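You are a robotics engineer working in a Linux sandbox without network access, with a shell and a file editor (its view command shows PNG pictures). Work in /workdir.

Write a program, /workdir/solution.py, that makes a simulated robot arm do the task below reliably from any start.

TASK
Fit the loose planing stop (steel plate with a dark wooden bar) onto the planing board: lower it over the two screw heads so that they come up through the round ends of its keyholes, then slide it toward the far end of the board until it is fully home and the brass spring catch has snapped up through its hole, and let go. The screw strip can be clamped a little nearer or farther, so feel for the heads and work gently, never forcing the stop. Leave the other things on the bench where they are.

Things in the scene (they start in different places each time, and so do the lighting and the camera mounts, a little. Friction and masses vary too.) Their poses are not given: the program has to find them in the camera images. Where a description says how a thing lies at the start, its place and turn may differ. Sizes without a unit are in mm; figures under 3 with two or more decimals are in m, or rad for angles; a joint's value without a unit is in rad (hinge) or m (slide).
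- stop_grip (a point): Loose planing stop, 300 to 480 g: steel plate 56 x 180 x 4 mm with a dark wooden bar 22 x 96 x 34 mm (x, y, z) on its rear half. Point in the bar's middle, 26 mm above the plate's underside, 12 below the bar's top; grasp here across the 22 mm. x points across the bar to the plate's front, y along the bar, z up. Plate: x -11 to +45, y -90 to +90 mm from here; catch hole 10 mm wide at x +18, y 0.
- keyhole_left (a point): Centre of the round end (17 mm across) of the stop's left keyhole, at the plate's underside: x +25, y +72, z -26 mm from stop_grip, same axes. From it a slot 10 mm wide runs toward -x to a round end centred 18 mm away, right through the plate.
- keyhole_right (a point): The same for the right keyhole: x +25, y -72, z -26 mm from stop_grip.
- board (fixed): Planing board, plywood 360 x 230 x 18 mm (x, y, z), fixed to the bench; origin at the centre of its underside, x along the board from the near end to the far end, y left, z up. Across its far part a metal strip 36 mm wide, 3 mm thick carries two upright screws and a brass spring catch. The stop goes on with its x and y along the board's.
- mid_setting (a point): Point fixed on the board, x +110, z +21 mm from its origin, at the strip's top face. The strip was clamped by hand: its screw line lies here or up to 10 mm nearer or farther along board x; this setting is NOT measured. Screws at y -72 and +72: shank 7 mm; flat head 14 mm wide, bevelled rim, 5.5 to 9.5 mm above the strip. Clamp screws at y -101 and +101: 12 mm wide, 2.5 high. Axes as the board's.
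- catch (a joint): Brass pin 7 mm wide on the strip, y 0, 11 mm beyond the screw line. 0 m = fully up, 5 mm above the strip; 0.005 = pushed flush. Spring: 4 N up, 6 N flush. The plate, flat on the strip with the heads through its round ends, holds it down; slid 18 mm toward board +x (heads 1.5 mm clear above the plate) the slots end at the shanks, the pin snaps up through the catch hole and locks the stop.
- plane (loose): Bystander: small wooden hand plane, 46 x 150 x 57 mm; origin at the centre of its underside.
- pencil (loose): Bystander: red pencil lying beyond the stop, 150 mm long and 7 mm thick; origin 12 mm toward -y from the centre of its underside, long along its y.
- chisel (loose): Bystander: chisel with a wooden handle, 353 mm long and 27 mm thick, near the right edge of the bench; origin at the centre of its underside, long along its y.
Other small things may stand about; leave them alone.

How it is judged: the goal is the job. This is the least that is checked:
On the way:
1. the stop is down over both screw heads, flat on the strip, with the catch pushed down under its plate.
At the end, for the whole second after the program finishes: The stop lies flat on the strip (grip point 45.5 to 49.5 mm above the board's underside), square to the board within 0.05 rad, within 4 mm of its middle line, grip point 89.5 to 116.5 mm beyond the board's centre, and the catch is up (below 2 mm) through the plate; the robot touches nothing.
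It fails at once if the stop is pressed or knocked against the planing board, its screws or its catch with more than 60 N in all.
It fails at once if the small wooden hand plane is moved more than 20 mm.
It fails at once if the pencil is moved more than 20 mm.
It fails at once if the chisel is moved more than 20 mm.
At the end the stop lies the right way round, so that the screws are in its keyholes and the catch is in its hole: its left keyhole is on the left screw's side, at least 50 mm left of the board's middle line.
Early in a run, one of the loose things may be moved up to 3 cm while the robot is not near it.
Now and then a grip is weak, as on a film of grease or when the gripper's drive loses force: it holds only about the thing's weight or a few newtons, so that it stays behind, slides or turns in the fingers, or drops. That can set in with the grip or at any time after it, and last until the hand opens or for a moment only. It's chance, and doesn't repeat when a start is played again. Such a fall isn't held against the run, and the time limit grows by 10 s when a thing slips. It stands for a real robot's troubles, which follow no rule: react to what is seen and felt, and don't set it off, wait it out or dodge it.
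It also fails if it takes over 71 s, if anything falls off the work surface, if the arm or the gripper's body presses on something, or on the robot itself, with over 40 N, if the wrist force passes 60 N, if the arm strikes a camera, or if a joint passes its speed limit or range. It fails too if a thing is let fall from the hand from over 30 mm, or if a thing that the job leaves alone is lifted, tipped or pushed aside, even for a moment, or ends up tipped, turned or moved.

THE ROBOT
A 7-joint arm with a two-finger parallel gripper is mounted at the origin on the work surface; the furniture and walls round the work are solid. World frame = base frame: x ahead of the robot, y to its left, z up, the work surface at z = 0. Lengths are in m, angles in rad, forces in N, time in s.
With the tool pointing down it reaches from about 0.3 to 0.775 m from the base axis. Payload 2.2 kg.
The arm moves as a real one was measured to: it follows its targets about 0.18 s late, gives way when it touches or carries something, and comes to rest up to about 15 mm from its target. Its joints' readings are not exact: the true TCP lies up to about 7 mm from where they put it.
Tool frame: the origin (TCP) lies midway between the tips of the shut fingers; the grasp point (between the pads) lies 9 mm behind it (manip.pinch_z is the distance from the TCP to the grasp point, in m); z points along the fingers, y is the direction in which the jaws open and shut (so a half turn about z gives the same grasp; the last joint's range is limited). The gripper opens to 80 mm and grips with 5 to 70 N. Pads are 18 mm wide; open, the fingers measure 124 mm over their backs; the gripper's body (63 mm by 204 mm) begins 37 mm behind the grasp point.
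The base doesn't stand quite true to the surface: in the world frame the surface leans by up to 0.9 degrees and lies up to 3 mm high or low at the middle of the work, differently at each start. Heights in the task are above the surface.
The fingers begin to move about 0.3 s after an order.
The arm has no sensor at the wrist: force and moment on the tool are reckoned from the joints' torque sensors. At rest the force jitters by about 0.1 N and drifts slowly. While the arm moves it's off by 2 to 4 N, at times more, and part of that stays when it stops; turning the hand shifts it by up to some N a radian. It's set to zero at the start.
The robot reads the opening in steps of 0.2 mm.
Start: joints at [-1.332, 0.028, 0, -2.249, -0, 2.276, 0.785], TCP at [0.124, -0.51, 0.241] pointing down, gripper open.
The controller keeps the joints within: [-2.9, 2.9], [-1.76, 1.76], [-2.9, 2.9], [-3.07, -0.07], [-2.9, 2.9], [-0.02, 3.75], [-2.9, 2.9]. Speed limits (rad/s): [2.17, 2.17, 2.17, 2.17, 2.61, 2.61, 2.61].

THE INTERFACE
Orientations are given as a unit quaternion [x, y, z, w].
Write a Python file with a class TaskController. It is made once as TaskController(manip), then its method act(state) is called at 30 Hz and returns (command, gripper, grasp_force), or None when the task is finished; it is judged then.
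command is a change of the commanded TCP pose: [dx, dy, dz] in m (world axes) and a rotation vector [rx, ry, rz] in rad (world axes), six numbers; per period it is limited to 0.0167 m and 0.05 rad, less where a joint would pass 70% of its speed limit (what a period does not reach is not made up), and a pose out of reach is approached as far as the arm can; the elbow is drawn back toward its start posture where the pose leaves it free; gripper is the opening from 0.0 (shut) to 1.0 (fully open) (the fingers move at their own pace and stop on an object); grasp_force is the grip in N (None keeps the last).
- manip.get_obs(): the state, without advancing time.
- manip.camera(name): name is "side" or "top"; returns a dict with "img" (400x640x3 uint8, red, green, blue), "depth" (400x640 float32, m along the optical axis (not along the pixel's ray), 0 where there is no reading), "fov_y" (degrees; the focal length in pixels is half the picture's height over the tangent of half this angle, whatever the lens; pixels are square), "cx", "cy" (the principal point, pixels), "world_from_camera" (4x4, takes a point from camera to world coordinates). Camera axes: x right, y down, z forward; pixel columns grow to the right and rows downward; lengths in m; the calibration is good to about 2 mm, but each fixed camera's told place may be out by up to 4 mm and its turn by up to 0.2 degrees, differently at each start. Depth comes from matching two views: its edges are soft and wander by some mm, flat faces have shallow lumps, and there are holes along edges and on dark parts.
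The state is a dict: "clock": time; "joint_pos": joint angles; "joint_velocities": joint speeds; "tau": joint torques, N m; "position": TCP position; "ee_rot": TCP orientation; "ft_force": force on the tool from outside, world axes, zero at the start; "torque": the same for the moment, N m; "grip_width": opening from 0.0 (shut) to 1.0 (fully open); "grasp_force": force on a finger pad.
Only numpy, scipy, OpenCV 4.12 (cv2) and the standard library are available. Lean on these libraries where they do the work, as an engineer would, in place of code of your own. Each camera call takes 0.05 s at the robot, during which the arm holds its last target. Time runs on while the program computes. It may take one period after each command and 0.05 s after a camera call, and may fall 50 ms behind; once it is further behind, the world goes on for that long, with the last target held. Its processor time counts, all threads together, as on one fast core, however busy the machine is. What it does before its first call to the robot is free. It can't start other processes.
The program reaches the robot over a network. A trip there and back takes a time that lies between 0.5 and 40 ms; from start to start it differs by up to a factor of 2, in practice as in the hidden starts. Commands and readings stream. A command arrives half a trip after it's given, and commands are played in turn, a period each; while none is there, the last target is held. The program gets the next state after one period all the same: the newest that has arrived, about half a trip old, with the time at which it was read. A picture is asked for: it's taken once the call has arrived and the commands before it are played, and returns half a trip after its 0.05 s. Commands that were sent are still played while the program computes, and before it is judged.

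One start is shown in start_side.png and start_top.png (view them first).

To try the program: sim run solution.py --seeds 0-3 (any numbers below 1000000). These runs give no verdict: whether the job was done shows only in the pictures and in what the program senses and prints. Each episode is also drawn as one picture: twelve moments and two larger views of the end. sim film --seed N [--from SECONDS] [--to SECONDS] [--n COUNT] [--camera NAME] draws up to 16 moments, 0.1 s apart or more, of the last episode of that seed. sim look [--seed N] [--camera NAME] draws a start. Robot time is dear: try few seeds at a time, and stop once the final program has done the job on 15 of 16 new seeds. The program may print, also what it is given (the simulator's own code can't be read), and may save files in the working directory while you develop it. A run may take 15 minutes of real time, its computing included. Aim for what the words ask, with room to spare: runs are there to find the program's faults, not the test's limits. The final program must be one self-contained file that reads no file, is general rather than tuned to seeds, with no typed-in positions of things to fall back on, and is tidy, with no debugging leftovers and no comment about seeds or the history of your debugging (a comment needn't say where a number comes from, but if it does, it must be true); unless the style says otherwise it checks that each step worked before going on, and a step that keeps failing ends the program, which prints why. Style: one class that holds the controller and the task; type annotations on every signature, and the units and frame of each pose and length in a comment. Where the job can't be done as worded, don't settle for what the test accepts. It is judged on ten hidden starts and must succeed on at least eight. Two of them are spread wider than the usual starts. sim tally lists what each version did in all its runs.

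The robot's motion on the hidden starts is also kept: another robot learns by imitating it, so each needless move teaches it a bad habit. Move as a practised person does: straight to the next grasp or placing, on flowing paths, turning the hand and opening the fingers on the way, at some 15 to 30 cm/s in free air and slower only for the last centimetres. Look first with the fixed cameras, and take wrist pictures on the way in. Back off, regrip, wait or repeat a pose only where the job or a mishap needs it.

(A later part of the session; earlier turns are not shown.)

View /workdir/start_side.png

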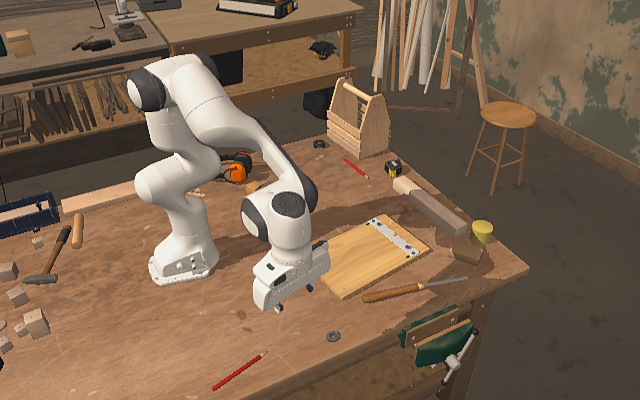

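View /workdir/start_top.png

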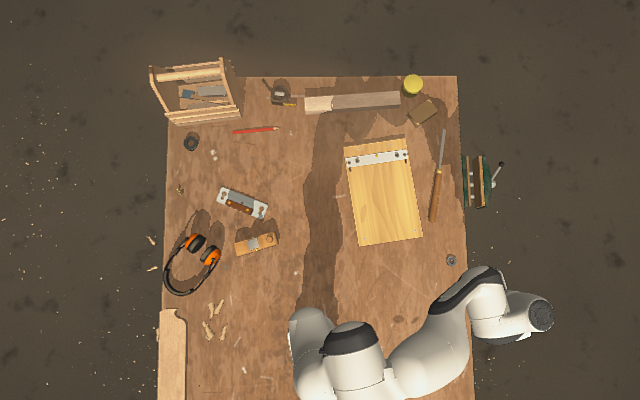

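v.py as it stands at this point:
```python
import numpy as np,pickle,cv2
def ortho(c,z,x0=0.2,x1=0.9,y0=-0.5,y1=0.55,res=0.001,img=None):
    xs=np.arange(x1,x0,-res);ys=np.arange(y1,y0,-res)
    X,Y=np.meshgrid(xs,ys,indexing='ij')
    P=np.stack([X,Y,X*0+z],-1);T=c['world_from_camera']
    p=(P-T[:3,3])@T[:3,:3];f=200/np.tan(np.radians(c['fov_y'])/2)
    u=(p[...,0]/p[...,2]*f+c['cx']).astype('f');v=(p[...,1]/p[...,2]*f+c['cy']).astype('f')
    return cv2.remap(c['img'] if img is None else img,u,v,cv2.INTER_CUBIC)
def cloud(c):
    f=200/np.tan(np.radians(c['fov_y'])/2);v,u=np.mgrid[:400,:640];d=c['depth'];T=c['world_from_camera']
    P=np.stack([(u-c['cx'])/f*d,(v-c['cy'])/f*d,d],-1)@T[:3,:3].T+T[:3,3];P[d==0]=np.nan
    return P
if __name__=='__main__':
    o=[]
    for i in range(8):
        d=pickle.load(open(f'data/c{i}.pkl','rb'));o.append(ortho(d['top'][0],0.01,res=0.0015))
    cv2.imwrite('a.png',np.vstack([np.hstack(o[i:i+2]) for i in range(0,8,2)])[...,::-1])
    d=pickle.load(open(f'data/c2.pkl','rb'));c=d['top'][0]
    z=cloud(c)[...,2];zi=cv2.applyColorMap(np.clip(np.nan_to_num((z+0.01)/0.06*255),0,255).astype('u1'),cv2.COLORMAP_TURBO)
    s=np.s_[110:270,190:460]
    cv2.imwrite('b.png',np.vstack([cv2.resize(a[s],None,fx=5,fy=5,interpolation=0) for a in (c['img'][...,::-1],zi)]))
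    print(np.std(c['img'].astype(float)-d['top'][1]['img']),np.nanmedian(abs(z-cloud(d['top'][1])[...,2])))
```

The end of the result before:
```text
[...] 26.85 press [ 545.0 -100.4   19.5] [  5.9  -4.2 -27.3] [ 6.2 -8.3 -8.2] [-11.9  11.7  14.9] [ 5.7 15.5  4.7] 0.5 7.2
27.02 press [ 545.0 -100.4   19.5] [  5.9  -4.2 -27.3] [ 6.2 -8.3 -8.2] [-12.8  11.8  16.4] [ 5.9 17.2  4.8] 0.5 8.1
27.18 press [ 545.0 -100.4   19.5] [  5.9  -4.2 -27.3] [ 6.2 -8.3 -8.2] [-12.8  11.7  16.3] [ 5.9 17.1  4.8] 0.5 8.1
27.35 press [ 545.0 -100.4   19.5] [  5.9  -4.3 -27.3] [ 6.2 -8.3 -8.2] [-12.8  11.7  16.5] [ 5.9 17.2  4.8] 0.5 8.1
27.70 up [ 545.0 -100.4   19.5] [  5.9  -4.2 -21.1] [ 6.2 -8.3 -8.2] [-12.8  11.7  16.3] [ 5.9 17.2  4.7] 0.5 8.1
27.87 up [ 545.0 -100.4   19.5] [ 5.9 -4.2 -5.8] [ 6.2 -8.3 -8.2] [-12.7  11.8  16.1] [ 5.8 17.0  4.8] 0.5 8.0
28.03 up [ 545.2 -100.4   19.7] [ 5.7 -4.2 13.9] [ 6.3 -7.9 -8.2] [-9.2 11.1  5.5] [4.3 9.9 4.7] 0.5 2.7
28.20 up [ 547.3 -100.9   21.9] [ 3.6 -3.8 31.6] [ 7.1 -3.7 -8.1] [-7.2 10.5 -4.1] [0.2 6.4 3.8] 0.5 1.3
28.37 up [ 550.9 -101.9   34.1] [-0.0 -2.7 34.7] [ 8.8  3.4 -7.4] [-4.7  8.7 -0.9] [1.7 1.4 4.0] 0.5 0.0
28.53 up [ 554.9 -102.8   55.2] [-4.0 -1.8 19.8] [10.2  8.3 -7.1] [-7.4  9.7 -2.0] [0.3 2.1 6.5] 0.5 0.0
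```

```bash
cd /workdir; cat > p.py <<'E'
import pickle,sys,numpy as np,cv2
L,P=pickle.load(open(sys.argv[1],'rb'))
def pr(c,p):
    T=c['world_from_camera'];q=(p-T[:3,3])@T[:3,:3];f=200/np.tan(np.radians(c['fov_y'])/2);return int(q[0]/q[2]*f+c['cx']),int(q[1]/q[2]*f+c['cy'])
o=[]
for k in range(len(P)):
    t,a,b,st=P[k];r=[]
    p=(P[1][3] if k==0 else st)['position'].copy();p[2]=min(p[2],.03)
    for c in(a,b):
        u,v=pr(c,p);im=cv2.resize(cv2.getRectSubPix(c['img'],(90,70),(u,v)),None,fx=5,fy=5,interpolation=cv2.INTER_CUBIC);cv2.putText(im,t+' %.1f'%st['clock'],(5,20),0,.6,(255,255,0),2);r.append(im)
    o.append(np.hstack(r))
if len(o)%2:o.append(o[0]*0)
cv2.imwrite('a.png',np.vstack([np.hstack(o[i:i+2]) for i in range(0,len(o),2)])[...,::-1])
E
python3 p.py log/e506.pkl
```

View /workdir/a.png

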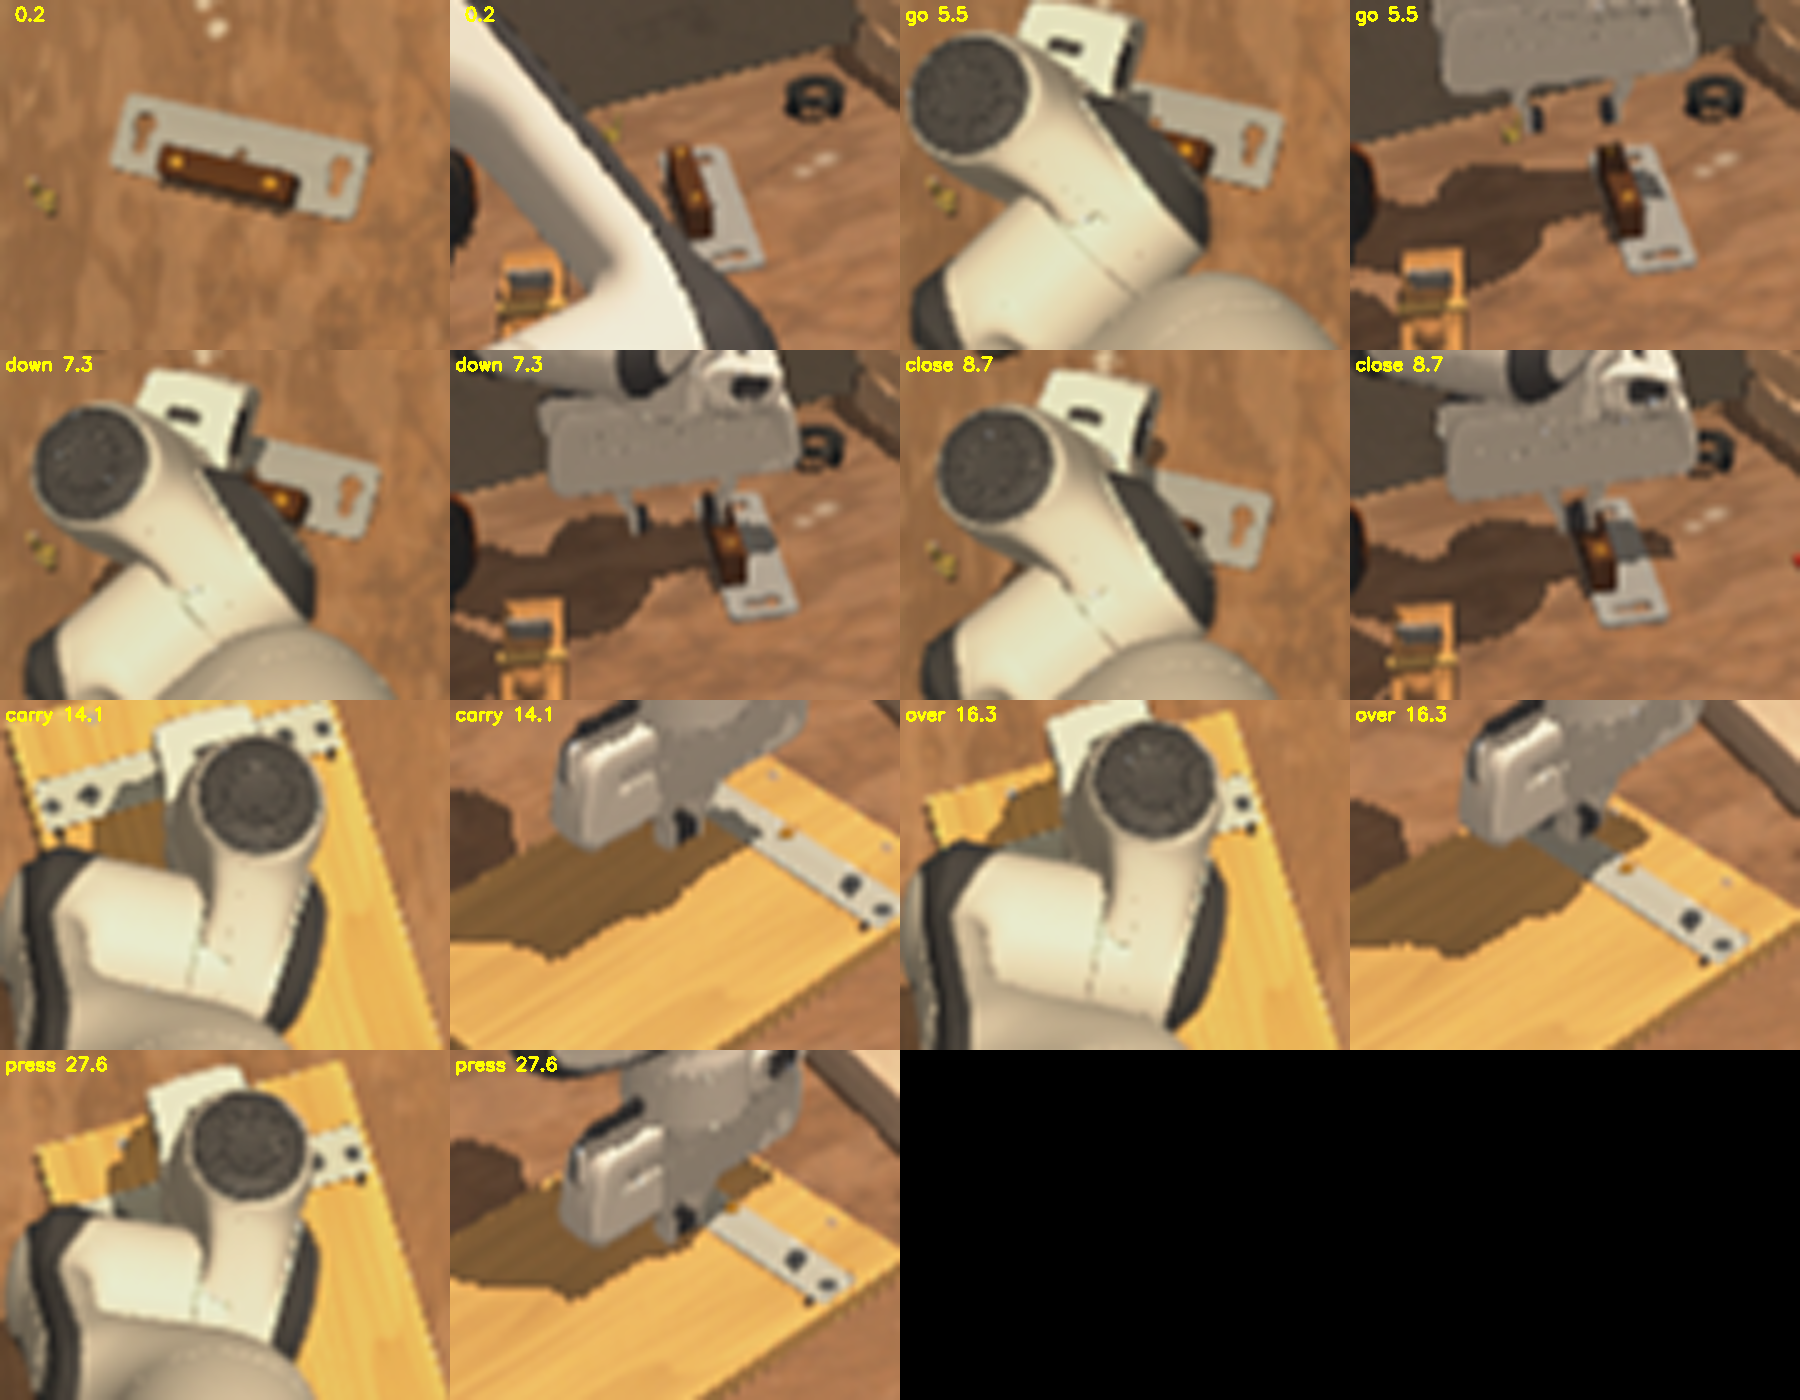

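```bash
cd /workdir; cat > v3.py <<'E'
from v import *
for i in range(8):
    d=pickle.load(open(f'data/c{i}.pkl','rb'))
    for k in('top','side'):
        c=d[k][0];P=cloud(c);im=c['img'].astype('f');r=im[...,2]/(im[...,0]+15)
        m=(P[...,0]>.25)&(P[...,0]<.7)&(abs(P[...,1])<.45)&(abs(P[...,2])<.035)
        print(i,k,np.percentile(r[m],[5,25,50,75,90,95,97,98,99,99.8]).round(2))
E
python3 v3.py; python3 - <<'E'
import pickle,numpy as np
L,P=pickle.load(open('/workdir/log/e506.pkl','rb'))
print([ (p[3]['clock']) for p in P]); print([round(l['clock'],3) for l in L[:6]]); print([round(l['clock'],3) for l in L[146:155]])
for l in L[::40]:print(l['tag'],l['joint_pos'].round(2))
E
```

```text
0 top [0.43 0.45 0.46 0.47 0.48 0.52 0.8  0.82 0.85 0.89]
0 side [0.42 0.44 0.46 0.47 0.49 0.51 0.79 0.8  0.82 0.86]
1 top [0.34 0.38 0.4  0.41 0.43 0.51 0.72 0.73 0.74 0.77]
1 side [0.36 0.39 0.43 0.44 0.46 0.59 0.74 0.75 0.77 0.81]
2 top [0.41 0.43 0.44 0.46 0.47 0.5  0.79 0.82 0.84 0.88]
2 side [0.42 0.45 0.47 0.49 0.5  0.63 0.82 0.84 0.85 0.91]
3 top [0.38 0.42 0.43 0.44 0.46 0.56 0.76 0.78 0.8  0.85]
3 side [0.42 0.46 0.47 0.49 0.5  0.56 0.8  0.86 0.88 0.94]
4 top [0.44 0.45 0.46 0.49 0.54 0.6  0.91 0.95 0.98 1.  ]
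4 side [0.43 0.47 0.48 0.5  0.52 0.75 0.87 0.91 0.93 0.98]
5 top [0.41 0.42 0.44 0.46 0.52 0.56 0.88 0.93 1.   1.05]
5 side [0.42 0.44 0.45 0.46 0.48 0.64 0.89 0.94 0.96 1.01]
6 top [0.38 0.39 0.4  0.43 0.49 0.59 0.89 0.92 0.99 1.04]
6 side [0.39 0.41 0.42 0.45 0.48 0.54 0.75 0.88 0.9  0.96]
7 top [0.4  0.43 0.44 0.45 0.47 0.57 0.78 0.8  0.98 1.02]
7 side [0.43 0.46 0.47 0.49 0.5  0.58 0.8  0.89 0.9  0.96]
[0.1583, 5.4583, 7.3417, 8.7167, 14.1, 16.2833, 27.5667]
[0.0, 0.308, 0.342, 0.375, 0.408, 0.442]
[5.142, 5.175, 5.208, 5.242, 5.275, 5.492, 5.525, 5.558, 5.592]
go [-1.33  0.03  0.   -2.25  0.    2.28  0.79]
go [-1.15 -0.04  0.14 -2.34 -0.    2.29  0.63]
go [-0.52 -0.03  0.46 -2.51  0.01  2.48  0.3 ]
go [ 0.18  0.51  0.42 -2.04 -0.32  2.5   0.31]
down [ 0.36  0.54  0.25 -1.98 -0.23  2.49  0.23]
down [ 0.47  0.63  0.13 -1.96 -0.17  2.58  0.2 ]
lift [ 0.52  0.63  0.07 -1.95 -0.12  2.59  0.15]
lift [ 0.54  0.56  0.06 -1.95 -0.08  2.52  0.13]
carry [ 0.39  0.45  0.02 -2.16 -0.06  2.6  -0.2 ]
carry [-0.16  0.33 -0.03 -2.37 -0.02  2.69 -1.18]
over [-0.2   0.33 -0.03 -2.37 -0.02  2.69 -1.26]
over [-0.18  0.42 -0.01 -2.2  -0.02  2.63 -1.25]
ramp [-0.18  0.43 -0.   -2.19 -0.02  2.63 -1.25]
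ramp [-0.18  0.44 -0.   -2.16 -0.02  2.62 -1.24]
ramp [-0.18  0.44 -0.   -2.17 -0.02  2.62 -1.24]
ramp [-0.17  0.44 -0.   -2.17 -0.02  2.62 -1.23]
press [-0.18  0.44 -0.   -2.17 -0.02  2.62 -1.23]
press [-0.18  0.48 -0.   -2.17 -0.02  2.65 -1.23]
press [-0.18  0.53 -0.   -2.17 -0.02  2.7  -1.23]
press [-0.18  0.56 -0.   -2.17 -0.02  2.72 -1.23]
up [-0.18  0.56 -0.   -2.17 -0.02  2.72 -1.23]
```

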